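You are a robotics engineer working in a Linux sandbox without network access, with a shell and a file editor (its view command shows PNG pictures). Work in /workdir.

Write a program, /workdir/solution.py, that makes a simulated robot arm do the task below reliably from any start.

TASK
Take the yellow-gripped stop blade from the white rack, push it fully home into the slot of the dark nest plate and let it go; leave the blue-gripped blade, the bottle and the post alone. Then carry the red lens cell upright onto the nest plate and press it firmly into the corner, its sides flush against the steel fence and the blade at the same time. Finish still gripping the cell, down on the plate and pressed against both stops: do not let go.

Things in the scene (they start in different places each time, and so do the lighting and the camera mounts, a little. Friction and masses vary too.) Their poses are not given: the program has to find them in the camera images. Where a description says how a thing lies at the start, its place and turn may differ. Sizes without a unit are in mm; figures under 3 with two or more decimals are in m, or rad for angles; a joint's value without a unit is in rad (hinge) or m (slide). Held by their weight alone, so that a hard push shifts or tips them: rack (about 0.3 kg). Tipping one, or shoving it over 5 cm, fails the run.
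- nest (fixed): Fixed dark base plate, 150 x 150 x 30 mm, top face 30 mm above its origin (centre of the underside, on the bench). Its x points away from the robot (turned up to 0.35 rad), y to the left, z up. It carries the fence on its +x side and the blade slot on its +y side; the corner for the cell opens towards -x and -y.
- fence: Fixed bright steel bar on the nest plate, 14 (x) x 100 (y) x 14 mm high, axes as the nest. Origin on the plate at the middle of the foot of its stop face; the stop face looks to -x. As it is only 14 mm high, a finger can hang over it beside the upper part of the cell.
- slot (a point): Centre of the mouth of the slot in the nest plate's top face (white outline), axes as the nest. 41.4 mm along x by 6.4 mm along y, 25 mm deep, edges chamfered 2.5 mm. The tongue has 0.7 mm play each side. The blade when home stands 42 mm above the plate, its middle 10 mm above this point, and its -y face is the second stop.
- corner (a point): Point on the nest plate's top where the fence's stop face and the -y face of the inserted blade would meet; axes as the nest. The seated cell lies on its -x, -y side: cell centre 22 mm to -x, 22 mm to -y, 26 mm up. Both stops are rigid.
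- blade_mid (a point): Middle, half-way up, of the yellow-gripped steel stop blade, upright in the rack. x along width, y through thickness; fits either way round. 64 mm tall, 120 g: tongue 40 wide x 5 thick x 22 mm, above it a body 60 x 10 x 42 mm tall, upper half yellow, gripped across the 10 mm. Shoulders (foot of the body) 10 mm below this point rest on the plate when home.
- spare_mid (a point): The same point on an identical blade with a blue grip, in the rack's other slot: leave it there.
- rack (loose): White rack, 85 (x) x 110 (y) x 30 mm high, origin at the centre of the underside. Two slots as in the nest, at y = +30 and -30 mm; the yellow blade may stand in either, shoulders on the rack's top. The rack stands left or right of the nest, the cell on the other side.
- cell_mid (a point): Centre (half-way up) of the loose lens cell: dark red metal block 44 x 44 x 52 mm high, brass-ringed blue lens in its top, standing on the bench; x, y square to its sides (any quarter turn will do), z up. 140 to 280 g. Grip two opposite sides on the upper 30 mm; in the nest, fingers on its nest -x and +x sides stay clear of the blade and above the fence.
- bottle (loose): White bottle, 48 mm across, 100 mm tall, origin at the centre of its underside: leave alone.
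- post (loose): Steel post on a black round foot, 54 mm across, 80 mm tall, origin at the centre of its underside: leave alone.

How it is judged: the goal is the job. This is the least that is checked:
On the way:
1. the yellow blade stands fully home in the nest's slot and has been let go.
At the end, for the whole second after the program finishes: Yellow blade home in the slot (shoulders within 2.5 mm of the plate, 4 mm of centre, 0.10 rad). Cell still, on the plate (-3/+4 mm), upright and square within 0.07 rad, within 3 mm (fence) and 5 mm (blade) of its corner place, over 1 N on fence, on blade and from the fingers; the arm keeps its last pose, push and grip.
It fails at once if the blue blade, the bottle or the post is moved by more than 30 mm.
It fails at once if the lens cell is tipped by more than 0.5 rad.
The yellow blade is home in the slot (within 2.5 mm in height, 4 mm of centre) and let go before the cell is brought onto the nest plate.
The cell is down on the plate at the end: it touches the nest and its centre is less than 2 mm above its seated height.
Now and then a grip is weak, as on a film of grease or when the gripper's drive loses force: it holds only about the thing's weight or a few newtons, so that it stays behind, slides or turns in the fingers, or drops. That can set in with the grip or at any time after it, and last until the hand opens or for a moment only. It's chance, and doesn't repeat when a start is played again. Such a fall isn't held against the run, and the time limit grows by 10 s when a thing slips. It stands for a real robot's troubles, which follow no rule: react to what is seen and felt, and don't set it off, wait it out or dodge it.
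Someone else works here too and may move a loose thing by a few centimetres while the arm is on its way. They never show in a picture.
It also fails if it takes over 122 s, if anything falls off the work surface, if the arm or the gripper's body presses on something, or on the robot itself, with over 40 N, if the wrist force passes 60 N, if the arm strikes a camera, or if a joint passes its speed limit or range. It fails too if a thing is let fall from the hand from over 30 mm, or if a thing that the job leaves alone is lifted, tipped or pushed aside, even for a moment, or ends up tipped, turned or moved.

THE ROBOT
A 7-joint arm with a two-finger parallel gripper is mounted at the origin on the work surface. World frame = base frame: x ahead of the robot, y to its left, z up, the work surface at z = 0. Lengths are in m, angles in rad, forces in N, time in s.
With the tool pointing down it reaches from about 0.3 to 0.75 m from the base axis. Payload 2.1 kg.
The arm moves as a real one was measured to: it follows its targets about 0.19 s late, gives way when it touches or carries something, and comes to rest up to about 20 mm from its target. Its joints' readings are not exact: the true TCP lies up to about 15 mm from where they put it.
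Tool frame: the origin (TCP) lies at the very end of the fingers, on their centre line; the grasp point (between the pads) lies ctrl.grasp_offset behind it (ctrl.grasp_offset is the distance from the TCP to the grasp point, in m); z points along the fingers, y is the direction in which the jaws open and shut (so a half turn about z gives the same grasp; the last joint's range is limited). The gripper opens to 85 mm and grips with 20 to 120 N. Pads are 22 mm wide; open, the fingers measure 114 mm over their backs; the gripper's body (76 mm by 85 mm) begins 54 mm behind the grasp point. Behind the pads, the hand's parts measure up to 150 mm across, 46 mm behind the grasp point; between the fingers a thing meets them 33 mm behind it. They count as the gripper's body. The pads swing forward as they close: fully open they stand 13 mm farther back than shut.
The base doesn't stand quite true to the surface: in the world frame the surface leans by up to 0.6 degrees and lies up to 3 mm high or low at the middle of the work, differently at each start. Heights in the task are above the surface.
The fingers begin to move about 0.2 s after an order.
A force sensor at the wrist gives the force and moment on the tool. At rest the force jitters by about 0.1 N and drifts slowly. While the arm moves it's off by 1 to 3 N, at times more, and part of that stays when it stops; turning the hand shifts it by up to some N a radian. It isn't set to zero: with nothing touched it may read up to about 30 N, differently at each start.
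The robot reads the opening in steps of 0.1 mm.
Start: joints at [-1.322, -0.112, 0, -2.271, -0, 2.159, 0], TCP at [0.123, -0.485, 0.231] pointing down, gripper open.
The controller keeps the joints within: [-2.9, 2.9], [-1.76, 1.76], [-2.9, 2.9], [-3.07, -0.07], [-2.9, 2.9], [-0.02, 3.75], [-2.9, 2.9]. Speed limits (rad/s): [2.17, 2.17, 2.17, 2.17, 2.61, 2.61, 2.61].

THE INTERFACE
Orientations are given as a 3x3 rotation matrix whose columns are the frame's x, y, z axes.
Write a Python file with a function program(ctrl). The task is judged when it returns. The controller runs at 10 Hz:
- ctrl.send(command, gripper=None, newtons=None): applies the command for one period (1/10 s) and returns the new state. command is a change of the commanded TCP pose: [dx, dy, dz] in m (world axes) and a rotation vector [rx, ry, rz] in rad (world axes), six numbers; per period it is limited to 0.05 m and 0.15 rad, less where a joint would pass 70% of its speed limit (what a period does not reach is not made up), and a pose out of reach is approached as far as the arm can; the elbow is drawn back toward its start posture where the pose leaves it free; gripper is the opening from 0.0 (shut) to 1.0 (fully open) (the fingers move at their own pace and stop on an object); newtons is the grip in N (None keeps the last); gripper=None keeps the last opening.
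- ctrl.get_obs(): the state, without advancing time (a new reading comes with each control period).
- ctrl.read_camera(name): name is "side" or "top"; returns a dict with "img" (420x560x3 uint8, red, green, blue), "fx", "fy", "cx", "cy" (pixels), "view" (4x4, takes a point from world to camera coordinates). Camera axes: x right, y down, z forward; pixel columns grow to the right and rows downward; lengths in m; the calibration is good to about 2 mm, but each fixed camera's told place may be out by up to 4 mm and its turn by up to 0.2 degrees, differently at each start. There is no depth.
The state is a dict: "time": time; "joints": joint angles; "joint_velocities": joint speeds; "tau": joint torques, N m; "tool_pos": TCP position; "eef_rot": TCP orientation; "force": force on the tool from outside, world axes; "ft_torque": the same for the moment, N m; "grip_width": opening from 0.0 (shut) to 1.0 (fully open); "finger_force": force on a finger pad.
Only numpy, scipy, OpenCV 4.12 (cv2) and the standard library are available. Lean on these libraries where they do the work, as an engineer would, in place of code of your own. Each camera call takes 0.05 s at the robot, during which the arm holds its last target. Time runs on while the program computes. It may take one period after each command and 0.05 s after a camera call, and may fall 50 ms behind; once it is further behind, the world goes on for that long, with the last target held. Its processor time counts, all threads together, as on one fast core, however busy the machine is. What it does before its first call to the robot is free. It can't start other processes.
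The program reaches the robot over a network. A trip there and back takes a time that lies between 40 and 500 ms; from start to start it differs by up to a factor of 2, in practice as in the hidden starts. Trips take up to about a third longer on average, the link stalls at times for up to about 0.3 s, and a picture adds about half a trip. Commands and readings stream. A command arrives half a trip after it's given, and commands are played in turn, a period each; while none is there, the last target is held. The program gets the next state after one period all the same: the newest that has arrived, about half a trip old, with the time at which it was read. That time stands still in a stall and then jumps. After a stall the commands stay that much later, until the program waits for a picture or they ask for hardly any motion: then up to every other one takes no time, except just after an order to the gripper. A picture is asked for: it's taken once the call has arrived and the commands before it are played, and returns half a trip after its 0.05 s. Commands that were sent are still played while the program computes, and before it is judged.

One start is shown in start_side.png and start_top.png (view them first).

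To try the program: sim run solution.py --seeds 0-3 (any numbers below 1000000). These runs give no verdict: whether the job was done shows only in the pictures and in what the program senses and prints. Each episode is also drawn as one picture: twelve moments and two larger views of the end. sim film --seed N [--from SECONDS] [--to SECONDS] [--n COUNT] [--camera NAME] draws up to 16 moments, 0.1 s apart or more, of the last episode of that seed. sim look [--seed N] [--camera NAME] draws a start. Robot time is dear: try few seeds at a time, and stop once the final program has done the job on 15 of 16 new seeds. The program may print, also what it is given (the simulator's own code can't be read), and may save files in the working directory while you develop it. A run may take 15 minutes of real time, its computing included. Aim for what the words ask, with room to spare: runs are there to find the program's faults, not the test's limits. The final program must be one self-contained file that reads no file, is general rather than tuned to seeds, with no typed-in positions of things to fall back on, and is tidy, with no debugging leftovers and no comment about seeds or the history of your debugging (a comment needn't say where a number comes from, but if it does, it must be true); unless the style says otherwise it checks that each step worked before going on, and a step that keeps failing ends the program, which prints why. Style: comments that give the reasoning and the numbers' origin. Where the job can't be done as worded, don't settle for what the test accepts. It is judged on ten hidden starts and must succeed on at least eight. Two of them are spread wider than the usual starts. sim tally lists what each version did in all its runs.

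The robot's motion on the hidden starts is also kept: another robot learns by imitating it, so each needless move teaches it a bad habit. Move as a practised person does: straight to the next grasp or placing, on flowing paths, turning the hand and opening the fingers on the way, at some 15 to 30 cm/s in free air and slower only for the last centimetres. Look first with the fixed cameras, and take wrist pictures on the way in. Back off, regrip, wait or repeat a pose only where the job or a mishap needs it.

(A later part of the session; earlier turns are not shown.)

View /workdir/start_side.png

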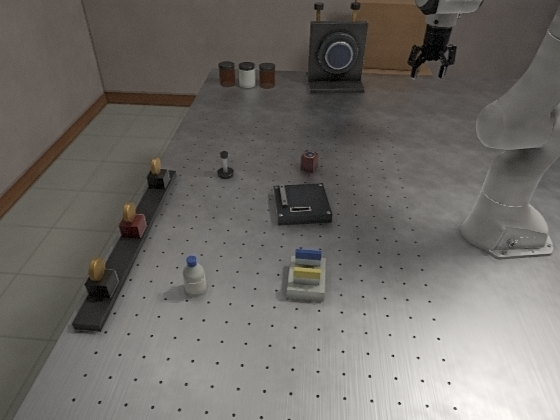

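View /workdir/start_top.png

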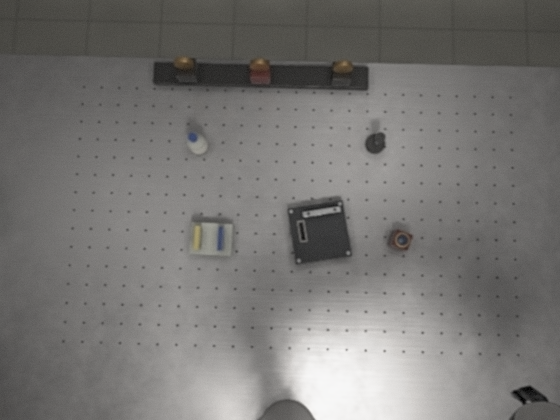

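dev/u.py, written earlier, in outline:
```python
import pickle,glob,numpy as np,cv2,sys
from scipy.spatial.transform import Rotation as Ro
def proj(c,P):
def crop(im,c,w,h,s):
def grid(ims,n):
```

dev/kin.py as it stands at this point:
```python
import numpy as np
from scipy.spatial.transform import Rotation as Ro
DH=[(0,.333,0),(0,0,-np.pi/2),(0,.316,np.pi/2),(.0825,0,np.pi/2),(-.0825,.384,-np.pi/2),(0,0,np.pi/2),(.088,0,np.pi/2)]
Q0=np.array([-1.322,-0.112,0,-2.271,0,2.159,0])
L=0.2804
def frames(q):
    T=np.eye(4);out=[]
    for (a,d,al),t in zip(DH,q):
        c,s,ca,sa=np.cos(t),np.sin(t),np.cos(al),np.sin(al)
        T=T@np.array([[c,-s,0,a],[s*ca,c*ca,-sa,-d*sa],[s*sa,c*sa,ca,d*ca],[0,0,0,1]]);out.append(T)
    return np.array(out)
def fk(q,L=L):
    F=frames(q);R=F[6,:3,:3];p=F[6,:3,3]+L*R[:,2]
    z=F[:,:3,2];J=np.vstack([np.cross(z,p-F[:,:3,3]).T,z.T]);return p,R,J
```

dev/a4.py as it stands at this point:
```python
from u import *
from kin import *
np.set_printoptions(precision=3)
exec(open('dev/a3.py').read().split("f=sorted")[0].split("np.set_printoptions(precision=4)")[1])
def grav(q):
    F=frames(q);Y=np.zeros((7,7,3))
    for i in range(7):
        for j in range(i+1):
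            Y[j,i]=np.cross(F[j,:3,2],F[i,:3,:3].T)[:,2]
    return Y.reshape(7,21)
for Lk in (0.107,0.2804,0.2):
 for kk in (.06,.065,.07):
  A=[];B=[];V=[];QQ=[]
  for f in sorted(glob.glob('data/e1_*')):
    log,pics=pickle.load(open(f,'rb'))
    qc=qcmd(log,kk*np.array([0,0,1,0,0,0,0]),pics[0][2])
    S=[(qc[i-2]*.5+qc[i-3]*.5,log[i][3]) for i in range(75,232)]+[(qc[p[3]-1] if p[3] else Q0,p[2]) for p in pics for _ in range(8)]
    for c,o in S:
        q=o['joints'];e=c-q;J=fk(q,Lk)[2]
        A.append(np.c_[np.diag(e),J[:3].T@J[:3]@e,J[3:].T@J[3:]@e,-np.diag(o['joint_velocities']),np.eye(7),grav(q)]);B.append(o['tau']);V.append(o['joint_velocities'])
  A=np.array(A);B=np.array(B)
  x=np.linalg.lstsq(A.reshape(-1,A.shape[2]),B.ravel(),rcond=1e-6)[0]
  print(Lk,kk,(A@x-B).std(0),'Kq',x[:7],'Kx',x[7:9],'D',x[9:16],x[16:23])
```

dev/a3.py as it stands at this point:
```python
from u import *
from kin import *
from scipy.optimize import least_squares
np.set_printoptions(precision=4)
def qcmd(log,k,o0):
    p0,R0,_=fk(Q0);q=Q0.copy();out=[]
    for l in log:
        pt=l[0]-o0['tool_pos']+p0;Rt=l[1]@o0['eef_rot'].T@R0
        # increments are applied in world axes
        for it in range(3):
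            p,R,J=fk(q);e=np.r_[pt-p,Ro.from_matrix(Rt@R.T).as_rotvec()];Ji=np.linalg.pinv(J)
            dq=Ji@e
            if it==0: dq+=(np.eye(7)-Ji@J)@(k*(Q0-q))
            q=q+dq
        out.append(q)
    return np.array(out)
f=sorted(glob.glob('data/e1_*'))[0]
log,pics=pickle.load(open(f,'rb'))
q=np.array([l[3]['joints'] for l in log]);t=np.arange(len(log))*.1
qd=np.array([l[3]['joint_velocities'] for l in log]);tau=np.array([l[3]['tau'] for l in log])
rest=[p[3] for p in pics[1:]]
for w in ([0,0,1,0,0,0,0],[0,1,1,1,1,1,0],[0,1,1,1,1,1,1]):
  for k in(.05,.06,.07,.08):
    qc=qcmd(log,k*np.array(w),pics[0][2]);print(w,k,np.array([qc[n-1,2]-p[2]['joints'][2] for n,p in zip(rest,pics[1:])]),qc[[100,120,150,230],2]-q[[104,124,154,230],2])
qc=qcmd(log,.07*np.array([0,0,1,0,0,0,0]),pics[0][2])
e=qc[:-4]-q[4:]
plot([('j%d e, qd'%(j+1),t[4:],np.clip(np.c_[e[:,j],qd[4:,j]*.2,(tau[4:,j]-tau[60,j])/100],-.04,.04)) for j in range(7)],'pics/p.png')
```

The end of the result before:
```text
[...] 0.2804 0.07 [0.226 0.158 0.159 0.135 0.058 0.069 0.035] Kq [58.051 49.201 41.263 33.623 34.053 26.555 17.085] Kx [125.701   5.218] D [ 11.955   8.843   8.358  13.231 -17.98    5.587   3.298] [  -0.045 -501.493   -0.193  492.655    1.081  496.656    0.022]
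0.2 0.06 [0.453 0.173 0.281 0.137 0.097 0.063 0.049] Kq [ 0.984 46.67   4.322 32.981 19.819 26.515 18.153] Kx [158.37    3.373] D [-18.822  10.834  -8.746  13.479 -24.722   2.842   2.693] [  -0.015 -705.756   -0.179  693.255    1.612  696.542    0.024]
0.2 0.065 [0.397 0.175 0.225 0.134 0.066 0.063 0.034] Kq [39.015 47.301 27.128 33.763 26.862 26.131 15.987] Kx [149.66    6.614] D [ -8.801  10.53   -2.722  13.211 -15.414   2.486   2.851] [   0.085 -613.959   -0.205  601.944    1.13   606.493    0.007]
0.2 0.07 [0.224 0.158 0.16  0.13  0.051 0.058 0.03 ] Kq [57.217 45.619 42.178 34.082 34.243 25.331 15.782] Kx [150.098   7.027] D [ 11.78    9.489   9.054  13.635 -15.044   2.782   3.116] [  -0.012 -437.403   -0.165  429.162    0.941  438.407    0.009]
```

```bash
cd /workdir; cat > dev/a4.py <<'E'
from u import *
from kin import *
np.set_printoptions(precision=3)
exec(open('dev/a3.py').read().split("f=sorted")[0].split("np.set_printoptions(precision=4)")[1])
def grav(q):
    F=frames(q);Y=np.zeros((7,7,3))
    for i in range(7):
        for j in range(i+1):
            Y[j,i]=np.cross(F[j,:3,2],F[i,:3,:3].T)[:,2]
    return Y.reshape(7,21)
D=[pickle.load(open(f,'rb')) for f in sorted(glob.glob('data/e1_*'))]
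for kk in (.068,.07,.072):
 QC=[qcmd(log,kk*np.array([0,0,1,0,0,0,0]),pics[0][2]) for log,pics in D]
 for Lk in (0.107,0.2804):
  for dl in (2,3,3.5,4):
   A=[];B=[]
   for s,((log,pics),qc) in enumerate(zip(D,QC)):
    at=lambda i:np.array([np.interp(i,np.arange(len(qc)),qc[:,j]) for j in range(7)])
    S=[(at(i-dl),log[i][3]) for i in range(75,232)]+[(qc[p[3]-1] if p[3] else Q0,p[2]) for p in pics for _ in range(4)]
    for c,o in S:
        q=o['joints'];e=c-q;J=fk(q,Lk)[2]
        A.append(np.c_[np.diag(e),J[:3].T@J[:3]@e,J[3:].T@J[3:]@e,-np.diag(o['joint_velocities']),np.eye(7)*s,np.eye(7)*(1-s),grav(q)]);B.append(o['tau'])
   A=np.array(A);B=np.array(B)
   x=np.linalg.lstsq(A.reshape(-1,A.shape[2]),B.ravel(),rcond=1e-6)[0]
   print(kk,Lk,dl,(A@x-B).std(0),'Kq',x[:7].round(),'Kx',x[7:9].round(),'D',x[9:16].round())
E
python3 dev/a4.py
```

```text
0.068 0.107 2 [0.245 0.175 0.142 0.155 0.064 0.1   0.03 ] Kq [57. 42. 34. 37. 34. 22. 15.] Kx [125.   8.] D [  5.   7.   7.  13. -18.  -4.   4.]
0.068 0.107 3 [0.233 0.126 0.14  0.104 0.047 0.073 0.017] Kq [55. 42. 36. 36. 32. 24. 14.] Kx [180.  10.] D [ -1.   9.   3.  12. -12.  -2.   2.]
0.068 0.107 3.5 [0.223 0.107 0.138 0.082 0.038 0.058 0.013] Kq [54. 41. 38. 35. 31. 25. 12.] Kx [216.  12.] D [-4. 10.  1. 11. -8. -1.  2.]
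0.068 0.107 4 [0.211 0.098 0.135 0.067 0.032 0.046 0.012] Kq [52. 39. 40. 33. 30. 25. 11.] Kx [256.  13.] D [-7.  9. -2.  9. -4. -1.  1.]
0.068 0.2804 2 [0.246 0.169 0.14  0.159 0.064 0.08  0.037] Kq [57. 49. 34. 34. 33. 25. 17.] Kx [104.   5.] D [  5.   8.   6.  13. -17.   3.   4.]
0.068 0.2804 3 [0.237 0.121 0.135 0.112 0.054 0.064 0.026] Kq [56. 51. 36. 33. 32. 27. 17.] Kx [136.   6.] D [ -1.  10.   3.  12. -15.   6.   3.]
0.068 0.2804 3.5 [0.232 0.103 0.133 0.097 0.05  0.062 0.023] Kq [55. 52. 37. 32. 31. 29. 16.] Kx [152.   7.] D [ -4.   9.   0.  10. -14.   7.   2.]
0.068 0.2804 4 [0.227 0.095 0.13  0.093 0.046 0.064 0.022] Kq [54. 53. 38. 30. 30. 30. 16.] Kx [167.   7.] D [ -7.   8.  -2.   8. -14.   9.   1.]
0.07 0.107 2 [0.19  0.173 0.126 0.154 0.061 0.096 0.03 ] Kq [57. 41. 36. 37. 37. 22. 16.] Kx [130.   7.] D [ 12.   7.  10.  13. -19.  -4.   4.]
0.07 0.107 3 [0.176 0.121 0.118 0.103 0.044 0.069 0.017] Kq [56. 41. 40. 36. 35. 24. 14.] Kx [185.  10.] D [  6.   9.   7.  12. -13.  -2.   2.]
0.07 0.107 3.5 [0.166 0.098 0.113 0.08  0.035 0.055 0.012] Kq [54. 40. 42. 35. 34. 24. 13.] Kx [221.  11.] D [ 3. 10.  5. 11. -9. -1.  2.]
0.07 0.107 4 [0.154 0.085 0.107 0.065 0.027 0.043 0.011] Kq [52. 39. 44. 33. 33. 25. 12.] Kx [261.  13.] D [-0.  9.  2.  9. -5. -1.  1.]
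0.07 0.2804 2 [0.189 0.167 0.123 0.159 0.063 0.078 0.037] Kq [58. 48. 36. 34. 35. 24. 17.] Kx [108.   5.] D [ 12.   8.  10.  13. -17.   3.   5.]
0.07 0.2804 3 [0.18  0.116 0.115 0.111 0.053 0.065 0.026] Kq [56. 51. 38. 33. 34. 27. 17.] Kx [139.   6.] D [  6.  10.   6.  12. -15.   6.   3.]
0.07 0.2804 3.5 [0.175 0.095 0.11  0.096 0.049 0.064 0.023] Kq [56. 52. 40. 32. 33. 29. 17.] Kx [155.   6.] D [  3.   9.   4.  10. -15.   8.   2.]
0.07 0.2804 4 [0.171 0.085 0.106 0.093 0.046 0.066 0.022] Kq [54. 53. 41. 30. 33. 30. 17.] Kx [169.   6.] D [ -0.   8.   1.   8. -15.   9.   1.]
0.072 0.107 2 [0.151 0.171 0.112 0.154 0.063 0.093 0.031] Kq [54. 40. 37. 37. 38. 22. 16.] Kx [135.   7.] D [ 16.   7.  13.  13. -21.  -4.   4.]
0.072 0.107 3 [0.137 0.117 0.1   0.102 0.045 0.066 0.017] Kq [52. 40. 41. 36. 36. 24. 14.] Kx [192.   9.] D [ 10.   9.  10.  12. -14.  -2.   3.]
0.072 0.107 3.5 [0.126 0.092 0.093 0.079 0.036 0.052 0.013] Kq [51. 39. 43. 34. 36. 24. 13.] Kx [228.  11.] D [  7.  10.   8.  11. -11.  -1.   2.]
0.072 0.107 4 [0.113 0.076 0.083 0.063 0.026 0.04  0.012] Kq [49. 38. 45. 33. 35. 24. 12.] Kx [268.  12.] D [ 4.  9.  5.  9. -7. -1.  1.]
0.072 0.2804 2 [0.15  0.166 0.11  0.158 0.066 0.077 0.038] Kq [55. 48. 36. 34. 36. 24. 18.] Kx [111.   4.] D [ 16.   8.  12.  13. -19.   3.   5.]
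0.072 0.2804 3 [0.139 0.113 0.098 0.111 0.057 0.066 0.027] Kq [53. 50. 39. 32. 35. 27. 17.] Kx [142.   5.] D [ 11.   9.   9.  12. -17.   7.   3.]
0.072 0.2804 3.5 [0.134 0.09  0.092 0.095 0.053 0.066 0.024] Kq [52. 51. 40. 31. 34. 29. 17.] Kx [158.   5.] D [  8.   9.   7.  10. -17.   8.   2.]
0.072 0.2804 4 [0.13  0.077 0.087 0.092 0.05  0.069 0.023] Kq [51. 52. 41. 30. 34. 30. 17.] Kx [172.   5.] D [  4.   8.   4.   8. -17.   9.   1.]
```

```bash
cd /workdir; sed -i 's/for kk in (.068,.07,.072)/for kk in (.074,.076,.08)/; s/for Lk in (0.107,0.2804)/for Lk in (0.107,)/; s/for dl in (2,3,3.5,4)/for dl in (4.5,5,5.5,6)/' dev/a4.py; python3 dev/a4.py
cat > dev/a5.py <<'E'
from u import *
from kin import *
np.set_printoptions(precision=3)
exec(open('dev/a3.py').read().split("f=sorted")[0].split("np.set_printoptions(precision=4)")[1])
log,pics=pickle.load(open(sorted(glob.glob('data/e1_*'))[0],'rb'))
qc=qcmd(log,.075*np.array([0,0,1,0,0,0,0]),pics[0][2])
at=lambda i:np.array([np.interp(i,np.arange(len(qc)),qc[:,j]) for j in range(7)])
T=[];V=[]
for i,l in enumerate(log):
    o=l[3];J=fk(o['joints'],.107)[2];K=np.diag([40,30,50,25,35,25,10])+J.T@np.diag([400]*3+[15]*3)@J
    D=np.diag([4,6,5,5,3,2,1])+J.T@np.diag([37]*3+[2]*3)@J
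    T.append(K@(at(i-4.7)-o['joints'])-D@o['joint_velocities']);V.append(o['joint_velocities'])
T=np.array(T);V=np.array(V);t=np.arange(len(T))*.1;tau=np.array([l[3]['tau'] for l in log])
s=slice(75,232)
plot([('j%d'%(j+1),t[s],np.c_[T[s,j],np.clip(V[s,j]*50,-1,1),tau[s,j]-np.mean(tau[s,j]-T[s,j])]) for j in range(7)],'pics/p.png',W=1200)
for p in pics:
    o=p[2];J=fk(o['joints'],.107)[2];K=np.diag([40,30,50,25,35,25,10])+J.T@np.diag([400]*3+[15]*3)@J
    print(K@((qc[p[3]-1] if p[3] else Q0)-o['joints']))
E
python3 dev/a5.py
```

View /workdir/pics/p.png

```text
0.074 0.107 4.5 [0.075 0.068 0.057 0.061 0.02  0.033 0.014] Kq [42. 35. 46. 30. 36. 25. 12.] Kx [317.  13.] D [ 4.  8.  5.  7. -6. -0.  0.]
0.074 0.107 5 [0.07  0.083 0.055 0.08  0.016 0.036 0.017] Kq [40. 33. 47. 28. 36. 25. 11.] Kx [354.  13.] D [ 1.  6.  1.  3. -4. -0. -0.]
0.074 0.107 5.5 [0.083 0.107 0.065 0.11  0.017 0.041 0.02 ] Kq [37. 32. 48. 26. 36. 26. 12.] Kx [377.  13.] D [-2.  2. -3. -2. -6. -1. -1.]
0.074 0.107 6 [0.113 0.136 0.088 0.149 0.028 0.046 0.026] Kq [36. 32. 48. 25. 37. 27. 13.] Kx [365.  11.] D [ -6.  -3.  -7.  -7. -11.  -2.  -2.]
0.076 0.107 4.5 [0.07  0.065 0.055 0.061 0.022 0.033 0.014] Kq [38. 34. 43. 30. 36. 24. 12.] Kx [322.  12.] D [ 6.  8.  7.  7. -8. -0.  0.]
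0.076 0.107 5 [0.066 0.08  0.058 0.08  0.017 0.036 0.017] Kq [36. 32. 44. 27. 36. 25. 12.] Kx [358.  13.] D [ 3.  6.  3.  3. -6. -0. -0.]
0.076 0.107 5.5 [0.081 0.104 0.073 0.109 0.019 0.041 0.021] Kq [34. 31. 44. 26. 36. 26. 12.] Kx [379.  12.] D [-0.  2. -1. -2. -8. -1. -1.]
0.076 0.107 6 [0.112 0.133 0.098 0.149 0.031 0.047 0.026] Kq [33. 31. 43. 25. 37. 27. 13.] Kx [364.  11.] D [ -3.  -3.  -5.  -7. -14.  -2.  -2.]
0.08 0.107 4.5 [0.087 0.065 0.077 0.06  0.029 0.034 0.015] Kq [31. 33. 36. 29. 34. 24. 13.] Kx [329.  11.] D [  7.   8.   9.   7. -11.  -0.   1.]
0.08 0.107 5 [0.083 0.08  0.085 0.079 0.024 0.037 0.018] Kq [29. 31. 37. 27. 34. 25. 12.] Kx [362.  12.] D [ 4.  5.  6.  3. -9. -0. -0.]
0.08 0.107 5.5 [0.096 0.102 0.102 0.109 0.025 0.042 0.022] Kq [27. 30. 37. 25. 35. 25. 13.] Kx [381.  12.] D [  2.   2.   2.  -2. -10.  -1.  -1.]
0.08 0.107 6 [0.124 0.131 0.125 0.149 0.038 0.047 0.028] Kq [27. 31. 35. 25. 35. 27. 14.] Kx [362.  10.] D [ -1.  -3.  -2.  -7. -17.  -2.  -2.]
[-0.    -1.228  0.     0.747  0.     0.222  0.   ]
[ 0.557 -1.651 -0.247  1.713  0.601  0.807 -0.389]
[ 0.927 -3.094 -0.375 -0.04   0.799  0.923  0.364]
[ 0.85  -1.322 -0.072  1.729 -0.116 -0.598  0.364]
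[ 0.96  -3.145 -0.156 -0.001  0.755  0.521 -0.394]
[-0.754 -2.186  1.058  1.782  0.648  1.007 -0.35 ]
[-0.954 -1.314  0.964  1.799  0.462  0.574  0.49 ]
```

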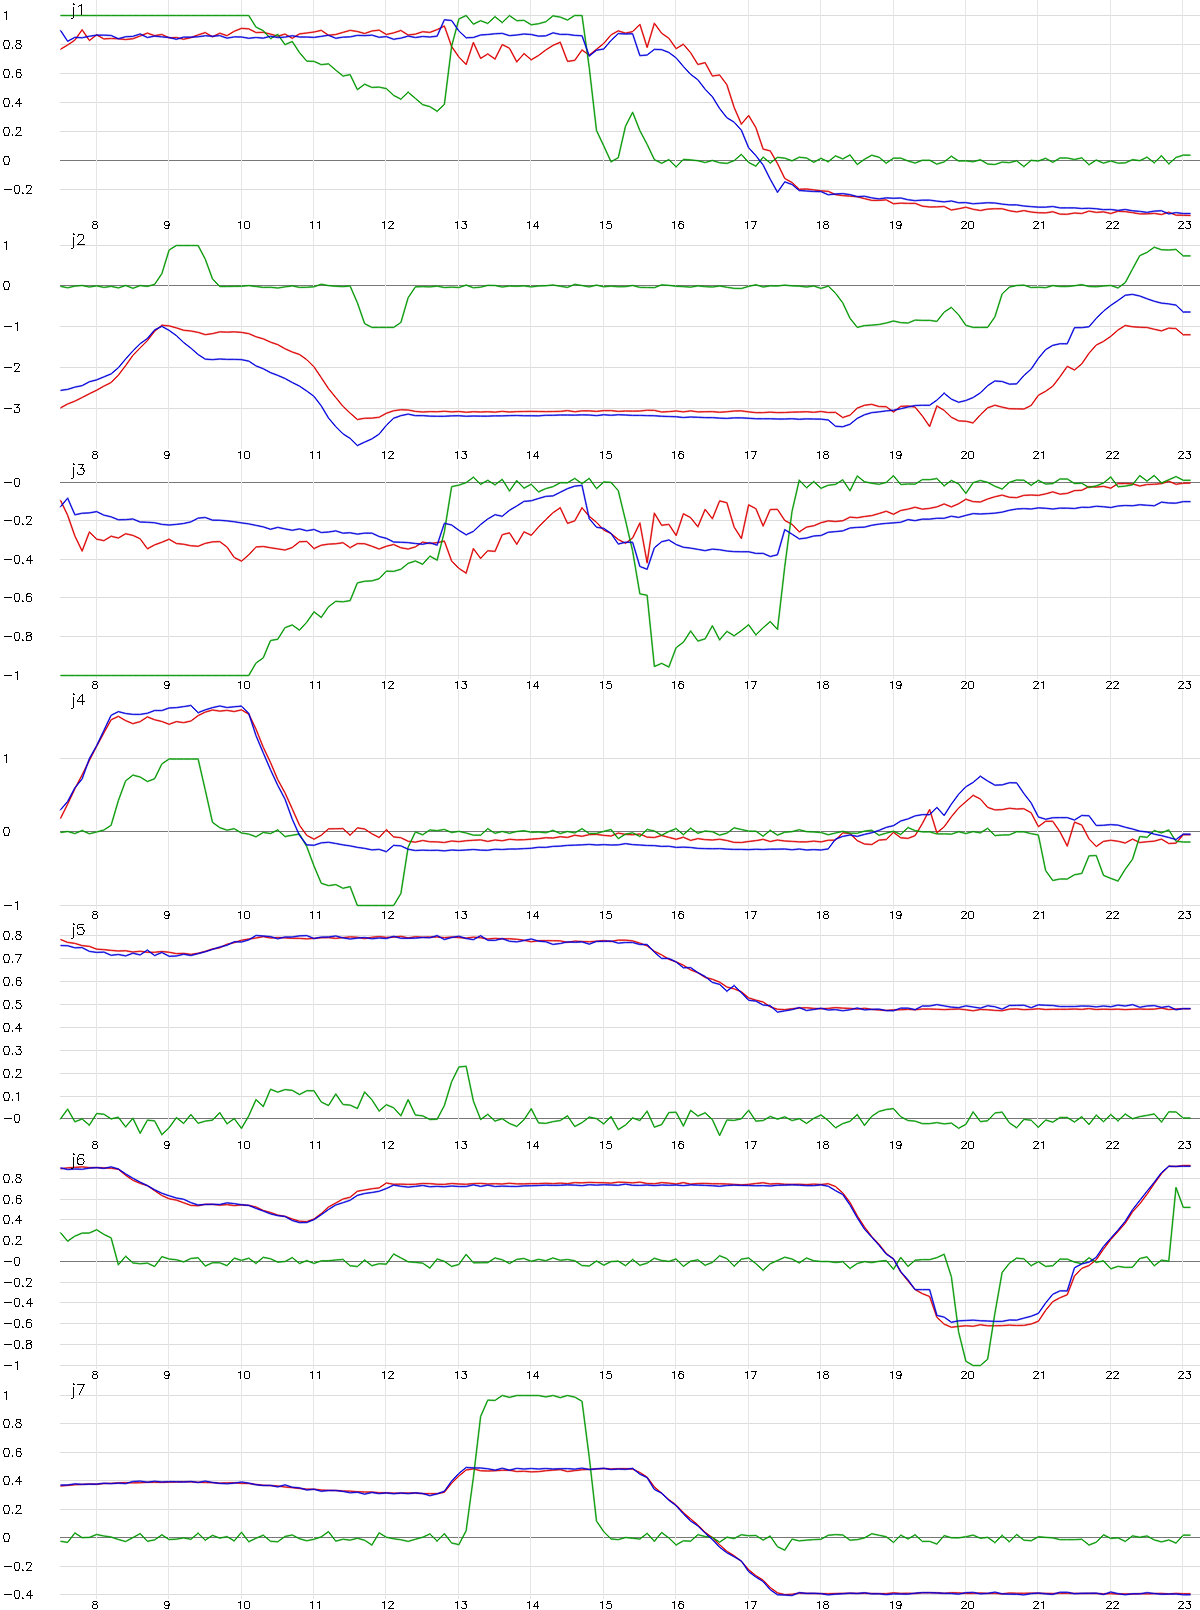

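```bash
cd /workdir; cat > dev/h.py <<'E'
from u import *
np.set_printoptions(precision=4)
def back(c,uv,z=0):
    R=c['view'][:3,:3];o=-R.T@c['view'][:3,3]
    d=np.c_[(uv[:,0]-c['cx'])/c['fx'],(uv[:,1]-c['cy'])/c['fy'],np.ones(len(uv))]@R
    return o+d*((z-o[2])/d[:,2])[:,None]
def holes(c):
    g=c['img'].astype(np.float32).mean(2);bg=cv2.medianBlur(g.astype(np.uint8),9).astype(np.float32)
    d=cv2.GaussianBlur(1-g/np.maximum(bg,1),(0,0),.8)
    pk=(d==cv2.dilate(d,np.ones((5,5))))&(d>.06)
    v,u=np.nonzero(pk[4:-4,4:-4]);v+=4;u+=4
    l=np.log(np.maximum(d,1e-3))
    du=.5*(l[v,u-1]-l[v,u+1])/(l[v,u-1]+l[v,u+1]-2*l[v,u]-1e-9);dv=.5*(l[v-1,u]-l[v+1,u])/(l[v-1,u]+l[v+1,u]-2*l[v,u]-1e-9)
    return np.c_[u+du,v+dv]
ims=[];RES={'top':[],'side':[]}
for f in sorted(glob.glob('data/cap*')):
    d=pickle.load(open(f,'rb'));out=[]
    for n in('top','side'):
        c=d[n+'0'];uv=holes(c);P=back(c,uv);k=(P[:,0]>.17)&(P[:,0]<.88)&(abs(P[:,1])<.62);uv=uv[k];P=P[k]
        ph=np.angle(np.exp(2j*np.pi*P[:,:2]/.05).mean(0))/2/np.pi*.05
        K=np.array([[c['fx'],0,c['cx']],[0,c['fy'],c['cy']],[0,0,1]])
        G=np.round((P[:,:2]-ph)/.05)*.05+ph;G=np.c_[G,0*G[:,0]]
        rv=cv2.Rodrigues(c['view'][:3,:3])[0];tv=c['view'][:3,3].copy().reshape(3,1)
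        for th in(4,2,1,.6,.6):
            r=cv2.projectPoints(G,rv,tv,K,None)[0][:,0]-uv;k=np.linalg.norm(r,axis=1)<th
            _,rv,tv=cv2.solvePnP(G[k],uv[k],K,None,rv,tv,True)
        V=np.eye(4);V[:3,:3]=cv2.Rodrigues(rv)[0];V[:3,3]=tv[:,0];T=np.linalg.inv(c['view'])@V
        print(n,len(uv),k.sum(),r[k].std(0),ph*1e3,Ro.from_matrix(T[:3,:3]).as_rotvec(),(T@[.5,0,0,1])[:3]*1e3-[500,0,0])
        RES[n].append(np.c_[uv,r][np.linalg.norm(r,axis=1)<1.5])
for n in RES:
    a=np.vstack(RES[n]);im=np.full((840,1120,3),255,np.uint8)
    for x in range(0,560,20):
        for y in range(0,420,20):
            k=(abs(a[:,0]-x-10)<10)&(abs(a[:,1]-y-10)<10)
            if k.sum()>3:
                m=np.median(a[k,2:],0);p=np.array([x+10,y+10])*2;cv2.line(im,p,np.int32(p+m*100),(0,0,200),2);cv2.circle(im,p,2,(0,0,0))
    ims.append(im)
cv2.imwrite('pics/z.png',cv2.resize(np.hstack(ims),None,fx=.8,fy=.8))
E
python3 dev/h.py
```

View /workdir/pics/z.png

```text
top 419 328 [0.0843 0.096 ] [ 0.9105 -2.1514] [ 0.0007 -0.01   -0.0002] [-0.2017 -0.1385 -1.0295]
side 336 256 [0.1042 0.1179] [0.2339 1.3165] [-0.0002 -0.0102 -0.001 ] [-0.5935 -0.759  -0.6218]
top 398 324 [0.0895 0.1127] [-0.7507  3.5859] [0.0093 0.0005 0.0008] [ 0.0128 -1.1969 -2.1149]
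side 363 264 [0.1226 0.145 ] [-3.6554  7.309 ] [ 0.0086 -0.0007 -0.001 ] [ 0.3403 -5.0095 -4.2921]
top 435 335 [0.0991 0.1013] [5.3101 0.9887] [-0.0037  0.0061 -0.0019] [-0.0538  0.6451  0.0669]
side 311 243 [0.1048 0.1159] [1.9457 9.8978] [0.0006 0.0088 0.0037] [ 0.8103 -7.31   -6.705 ]
top 414 331 [0.076  0.0861] [-4.2198 -0.7153] [-0.0043 -0.0012  0.0016] [-0.0633  0.1357 -1.9093]
side 390 254 [0.1449 0.1339] [3.7011 0.8322] [-0.0011 -0.0036  0.0024] [ 0.1069 -1.8819 -1.8923]
top 432 333 [0.0952 0.0921] [-0.8668  1.8383] [ 0.0092 -0.0001 -0.003 ] [ 0.2473 -1.189  -2.2698]
side 330 254 [0.1168 0.1105] [0.8091 2.792 ] [ 0.0112 -0.0004  0.0012] [ 0.1519 -3.0223 -2.1072]
top 406 327 [0.0981 0.1061] [-1.9941  2.6216] [-0.005  -0.004   0.0019] [-0.4169  0.5403  1.6763]
side 376 235 [0.1314 0.1411] [1.5887 0.0078] [-0.0034 -0.0053  0.0017] [-0.1091 -0.4496 -0.622 ]
top 428 334 [0.0831 0.0984] [ 0.5392 -1.2562] [-0.0005  0.0039 -0.0021] [ 0.0812 -0.0644  1.3535]
side 348 265 [0.1255 0.1362] [-1.8451 -5.5113] [-0.0014  0.0055 -0.0004] [0.2631 1.5573 1.5647]
top 421 329 [0.0776 0.087 ] [-1.1465 -1.0417] [ 0.0073 -0.0067  0.002 ] [-0.0497 -0.6882  0.2961]
side 345 268 [0.0963 0.1066] [1.9571 0.1968] [ 0.0083 -0.0045  0.0027] [-0.1272  0.7593  1.5884]
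top 436 330 [0.0768 0.0899] [4.1291 2.4283] [ 0.0069  0.     -0.0019] [-0.3825 -0.9874  3.6192]
side 356 280 [0.1012 0.1268] [-1.2384  1.7854] [ 0.008   0.0034 -0.    ] [ 0.0554 -2.0106 -0.7035]
top 432 326 [0.085  0.1008] [1.0365 2.0015] [-0.0027 -0.008  -0.0022] [-0.2009  0.2636 -0.2602]
side 383 285 [0.0928 0.1107] [ 3.3091 -1.112 ] [-0.0047 -0.006   0.0047] [-0.6102  3.9938  2.8481]
top 419 326 [0.086  0.1028] [2.6158 1.5092] [0.0024 0.0039 0.    ] [-0.1765 -0.3605  3.1095]
side 326 248 [0.097  0.1053] [-2.1262 -0.6593] [0.0042 0.0089 0.0008] [0.3098 1.0048 1.3839]
top 438 331 [0.0928 0.1063] [5.31   1.3707] [ 0.0071 -0.0041 -0.0001] [-0.1464 -0.8043  1.3978]
side 351 265 [0.1083 0.1249] [7.2004 7.9995] [ 0.0087 -0.0053  0.0022] [-0.0545 -4.9288 -3.9244]
top 409 330 [0.0796 0.0786] [-2.7969 -0.9737] [-0.0025  0.0075 -0.0038] [0.2148 0.4765 1.4469]
side 349 259 [0.1166 0.1306] [0.5472 0.3393] [0.0008 0.0072 0.0024] [ 0.7176 -0.6918 -0.5241]
top 413 330 [0.0877 0.1076] [ 0.2771 -0.3539] [ 0.0061  0.0077 -0.0031] [ 0.2267 -0.2908  1.43  ]
side 292 236 [0.0996 0.1133] [-0.8882  4.1231] [0.0073 0.009  0.0006] [ 0.4315 -0.2428 -0.1244]
top 404 332 [0.0838 0.0969] [-2.9278  7.2922] [0.0033 0.0093 0.0007] [ 0.3526 -0.4786 -0.9707]
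side 334 248 [0.1024 0.1393] [-0.8038  0.8815] [-0.0001  0.0099 -0.0005] [ 0.6059 -1.7549 -1.5416]
top 406 334 [0.0831 0.0912] [-1.103  -1.9511] [-0.0017  0.0064  0.0026] [-0.1262  0.2138  4.1781]
side 358 264 [0.1252 0.122 ] [ 0.14   -2.7823] [ 0.0017  0.0044 -0.0006] [0.0949 4.9183 4.1934]
```

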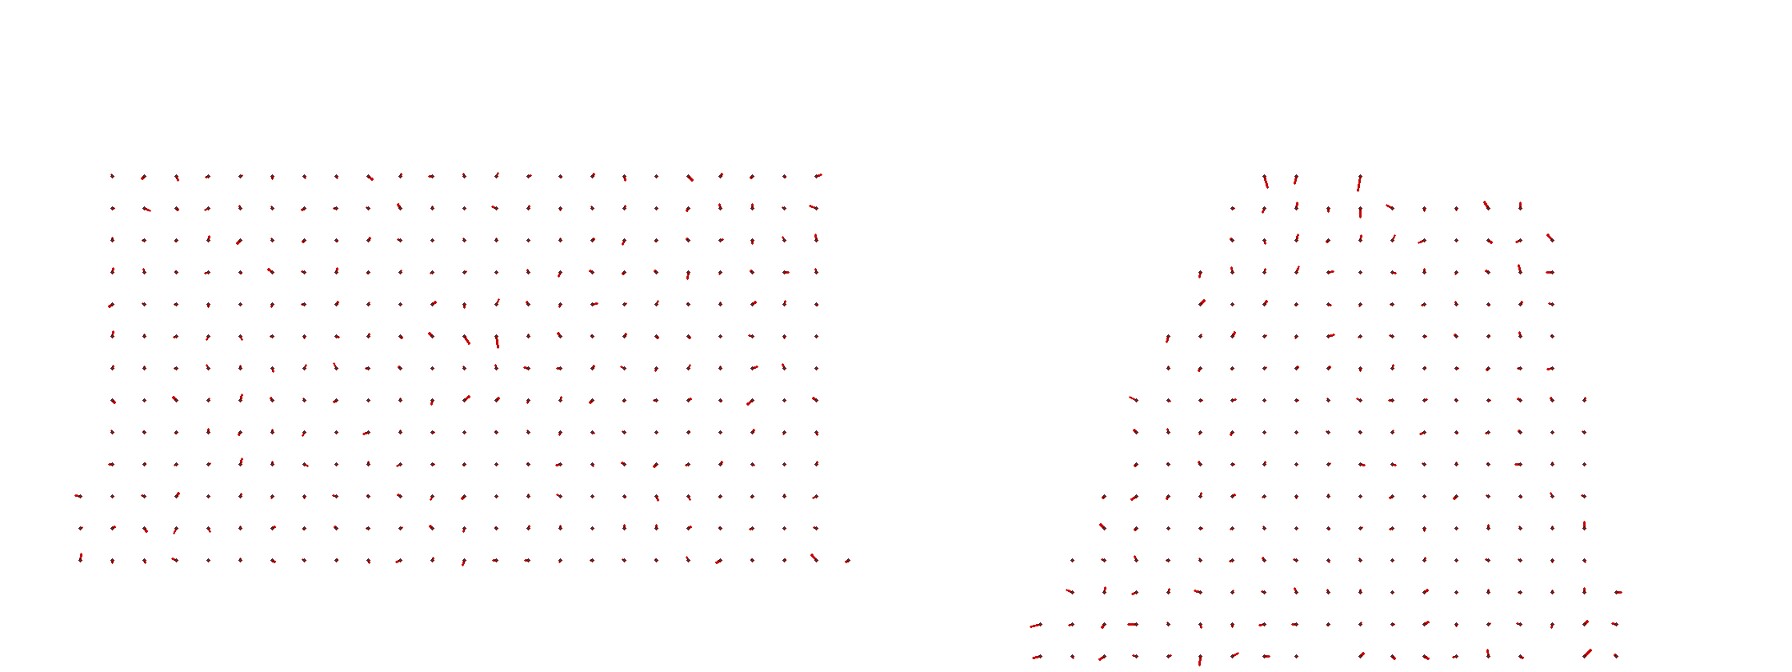

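```bash
cd /workdir; cat > dev/vis.py <<'E'
import cv2
import numpy as np
from scipy.spatial.transform import Rotation

HOLE_PITCH = 0.05

def rot(v):
    return cv2.Rodrigues(np.asarray(v, float))[0]

def rotvec(R):
    return Rotation.from_matrix(R).as_rotvec()

def frame(p, R=np.eye(3)):
    T = np.eye(4); T[:3, :3] = R; T[:3, 3] = p
    return T

def flat(x, y, yaw, z=0.0):
    return frame([x, y, z], rot([0, 0, yaw]))

def apply(T, P):
    return np.asarray(P) @ T[:3, :3].T + T[:3, 3]

class View:
    def __init__(self, shot, pose=None):
        self.img = shot["img"].astype(np.float32)
        self.K = np.array([[shot["fx"], 0, shot["cx"]], [0, shot["fy"], shot["cy"]], [0, 0, 1]])
        self.pose = shot["view"] if pose is None else pose
        self.eye = np.linalg.inv(self.pose)[:3, 3]
    def project(self, P):
        q = apply(self.pose, P) @ self.K.T
        return q[..., :2] / q[..., 2:]
    def homography(self, T):
        return self.K @ (self.pose @ T)[:3, [0, 1, 3]]
    def lift(self, uv, z=0.0):
        H = np.linalg.inv(self.homography(frame([0, 0, z])))
        return cv2.perspectiveTransform(np.asarray(uv, float).reshape(-1, 1, 2), H)[:, 0]
    def rectify(self, img, T, lo, hi, step):
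        S = np.array([[step, 0, lo[0]], [0, step, lo[1]], [0, 0, 1]])
        size = tuple(int(round((b - a) / step)) + 1 for a, b in zip(lo, hi))
        return cv2.warpPerspective(img, self.homography(T) @ S, size, flags=cv2.INTER_LINEAR | cv2.WARP_INVERSE_MAP, borderMode=cv2.BORDER_REPLICATE)

def find_holes(view):
    grey = view.img.mean(2)
    around = cv2.medianBlur(grey.astype(np.uint8), 9)
    dark = cv2.GaussianBlur(1 - grey / np.maximum(around, 1), (0, 0), 0.8)
    peak = (dark == cv2.dilate(dark, np.ones((5, 5)))) & (dark > 0.06)
    v, u = np.array(np.nonzero(peak[4:-4, 4:-4])) + 4
    L = np.log(np.maximum(dark, 1e-3))
    vertex = lambda a, b: 0.5 * (a - b) / (a + b - 2 * L[v, u] - 1e-9)
    uv = np.c_[u + vertex(L[v, u - 1], L[v, u + 1]), v + vertex(L[v - 1, u], L[v + 1, u])]
    xy = view.lift(uv)
    near = (xy[:, 0] > 0.17) & (xy[:, 0] < 0.88) & (abs(xy[:, 1]) < 0.62)
    return uv[near], xy[near]

def calibrate(shots):
    poses, phase = {}, None
    for name in ("top", "side"):
        view = View(shots[name])
        uv, xy = find_holes(view)
        own = np.angle(np.exp(2j * np.pi * xy / HOLE_PITCH).mean(0)) * HOLE_PITCH / (2 * np.pi)
        phase = own if phase is None else phase
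        own -= np.round((own - phase) / HOLE_PITCH) * HOLE_PITCH
        nodes = np.c_[np.round((xy - own) / HOLE_PITCH) * HOLE_PITCH + phase, np.zeros(len(xy))]
        r, t = rotvec(view.pose[:3, :3]).reshape(3, 1), view.pose[:3, 3:].copy()
        for gate in (6, 2, 1, 0.5):
            miss = np.linalg.norm(cv2.projectPoints(nodes, r, t, view.K, None)[0][:, 0] - uv, axis=1)
            good = miss < gate
            _, r, t = cv2.solvePnP(nodes[good], uv[good], view.K, None, r, t, True)
        poses[name] = frame(t[:, 0], rot(r))
    return poses
E
cat > dev/n.py <<'E'
from u import *
from vis import *
acc={'top':[],'side':[]};ims=[]
for f in sorted(glob.glob('data/cap*')):
    d=pickle.load(open(f,'rb'));sh={n:d[n+'0'] for n in('top','side')};ps=calibrate(sh);V={n:View(sh[n],ps[n]) for n in sh}
    v=V['top'];g=v.rectify(v.img.mean(2),flat(0,0,0,.03),(.25,-.3),(.8,.3),.002)
    best=(-9,)
    for yaw in np.arange(-.5,.5,.02):
        t=np.ones((101,101),np.float32);cv2.fillConvexPoly(t,np.int32((apply(flat(0,0,yaw),np.array([[1,1,0],[1,-1,0],[-1,-1,0],[-1,1,0]])*.074)[:,:2]/.002+50)*16),0,shift=4)
        _,m,_,l=cv2.minMaxLoc(cv2.matchTemplate(g,t,cv2.TM_CCOEFF_NORMED));best=max(best,(m,.25+(l[0]+50)*.002,-.3+(l[1]+50)*.002,yaw))
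    T=flat(*best[1:],.03)
    # refine on the four screws
    for n in('top','top'):
        v=V[n];g=v.rectify(v.img.mean(2),T,(-.09,-.09),(.09,.09),.0005);g=cv2.GaussianBlur(g,(0,0),3)-cv2.GaussianBlur(g,(0,0),8);P=[];Q=[]
        for sx,sy in((-1,-1),(-1,1),(1,1),(1,-1)):
            a,b=180+sx*130,180+sy*130;_,_,_,l=cv2.minMaxLoc(g[b-9:b+10,a-9:a+10]);P.append((np.array(l)+[a-9,b-9]-180)*.0005);Q.append((sx,sy))
        P=np.array(P);Q=np.array(Q);z=((P-P.mean(0))@[1,1j]/(Q@[1,1j])).mean();T=T@flat(*P.mean(0),np.angle(z))
    print(np.array(best),abs(z)*1e3)
    for n in V: acc[n].append(V[n].rectify(V[n].img,T,(-.09,-.09),(.09,.09),.0002))
out=[]
for n in acc:
    m=np.mean(acc[n],0);im=np.ascontiguousarray(np.clip(m*1.4,0,255).astype(np.uint8)[...,::-1])
    for k in range(0,901,50):
        cv2.putText(im,'%d'%(k/5-90),(k-8,10),0,.35,(0,0,255));cv2.putText(im,'%d'%(k/5-90),(0,k+3),0,.35,(0,0,255))
        for j in range(0,901,50):cv2.circle(im,(k,j),1,(0,0,255))
    out.append(im)
cv2.imwrite('pics/z.png',np.hstack(out))
E
python3 dev/n.py
```

View /workdir/pics/z.png

```text
[0.8  0.48 0.03 0.06] 65.375
[ 0.79  0.48  0.01 -0.38] 62.75311247260967
[ 0.84  0.65 -0.09  0.2 ] 65.62511904751108
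[ 0.83  0.62 -0.02 -0.32] 65.68752973358035
[ 0.85  0.55 -0.05 -0.14] 65.56276811193987
[0.78 0.61 0.09 0.16] 64.25
[ 0.85  0.5  -0.06  0.2 ] 65.625
[ 0.8   0.6  -0.04 -0.2 ] 65.19831525814146
[ 0.85  0.62 -0.01 -0.32] 65.25011973169092
[ 0.81  0.46 -0.05 -0.2 ] 65.31755363223579
[ 0.83  0.59  0.04 -0.18] 65.68776760173846
[ 0.83  0.62  0.02 -0.28] 65.56252979026968
[ 0.9   0.59 -0.05 -0.28] 65.31252990429937
[ 0.84  0.52 -0.11 -0.24] 65.50011927470057
[0.82 0.62 0.07 0.32] 65.68752973358035
[ 0.85  0.54 -0.01 -0.08] 65.43752984717563
```

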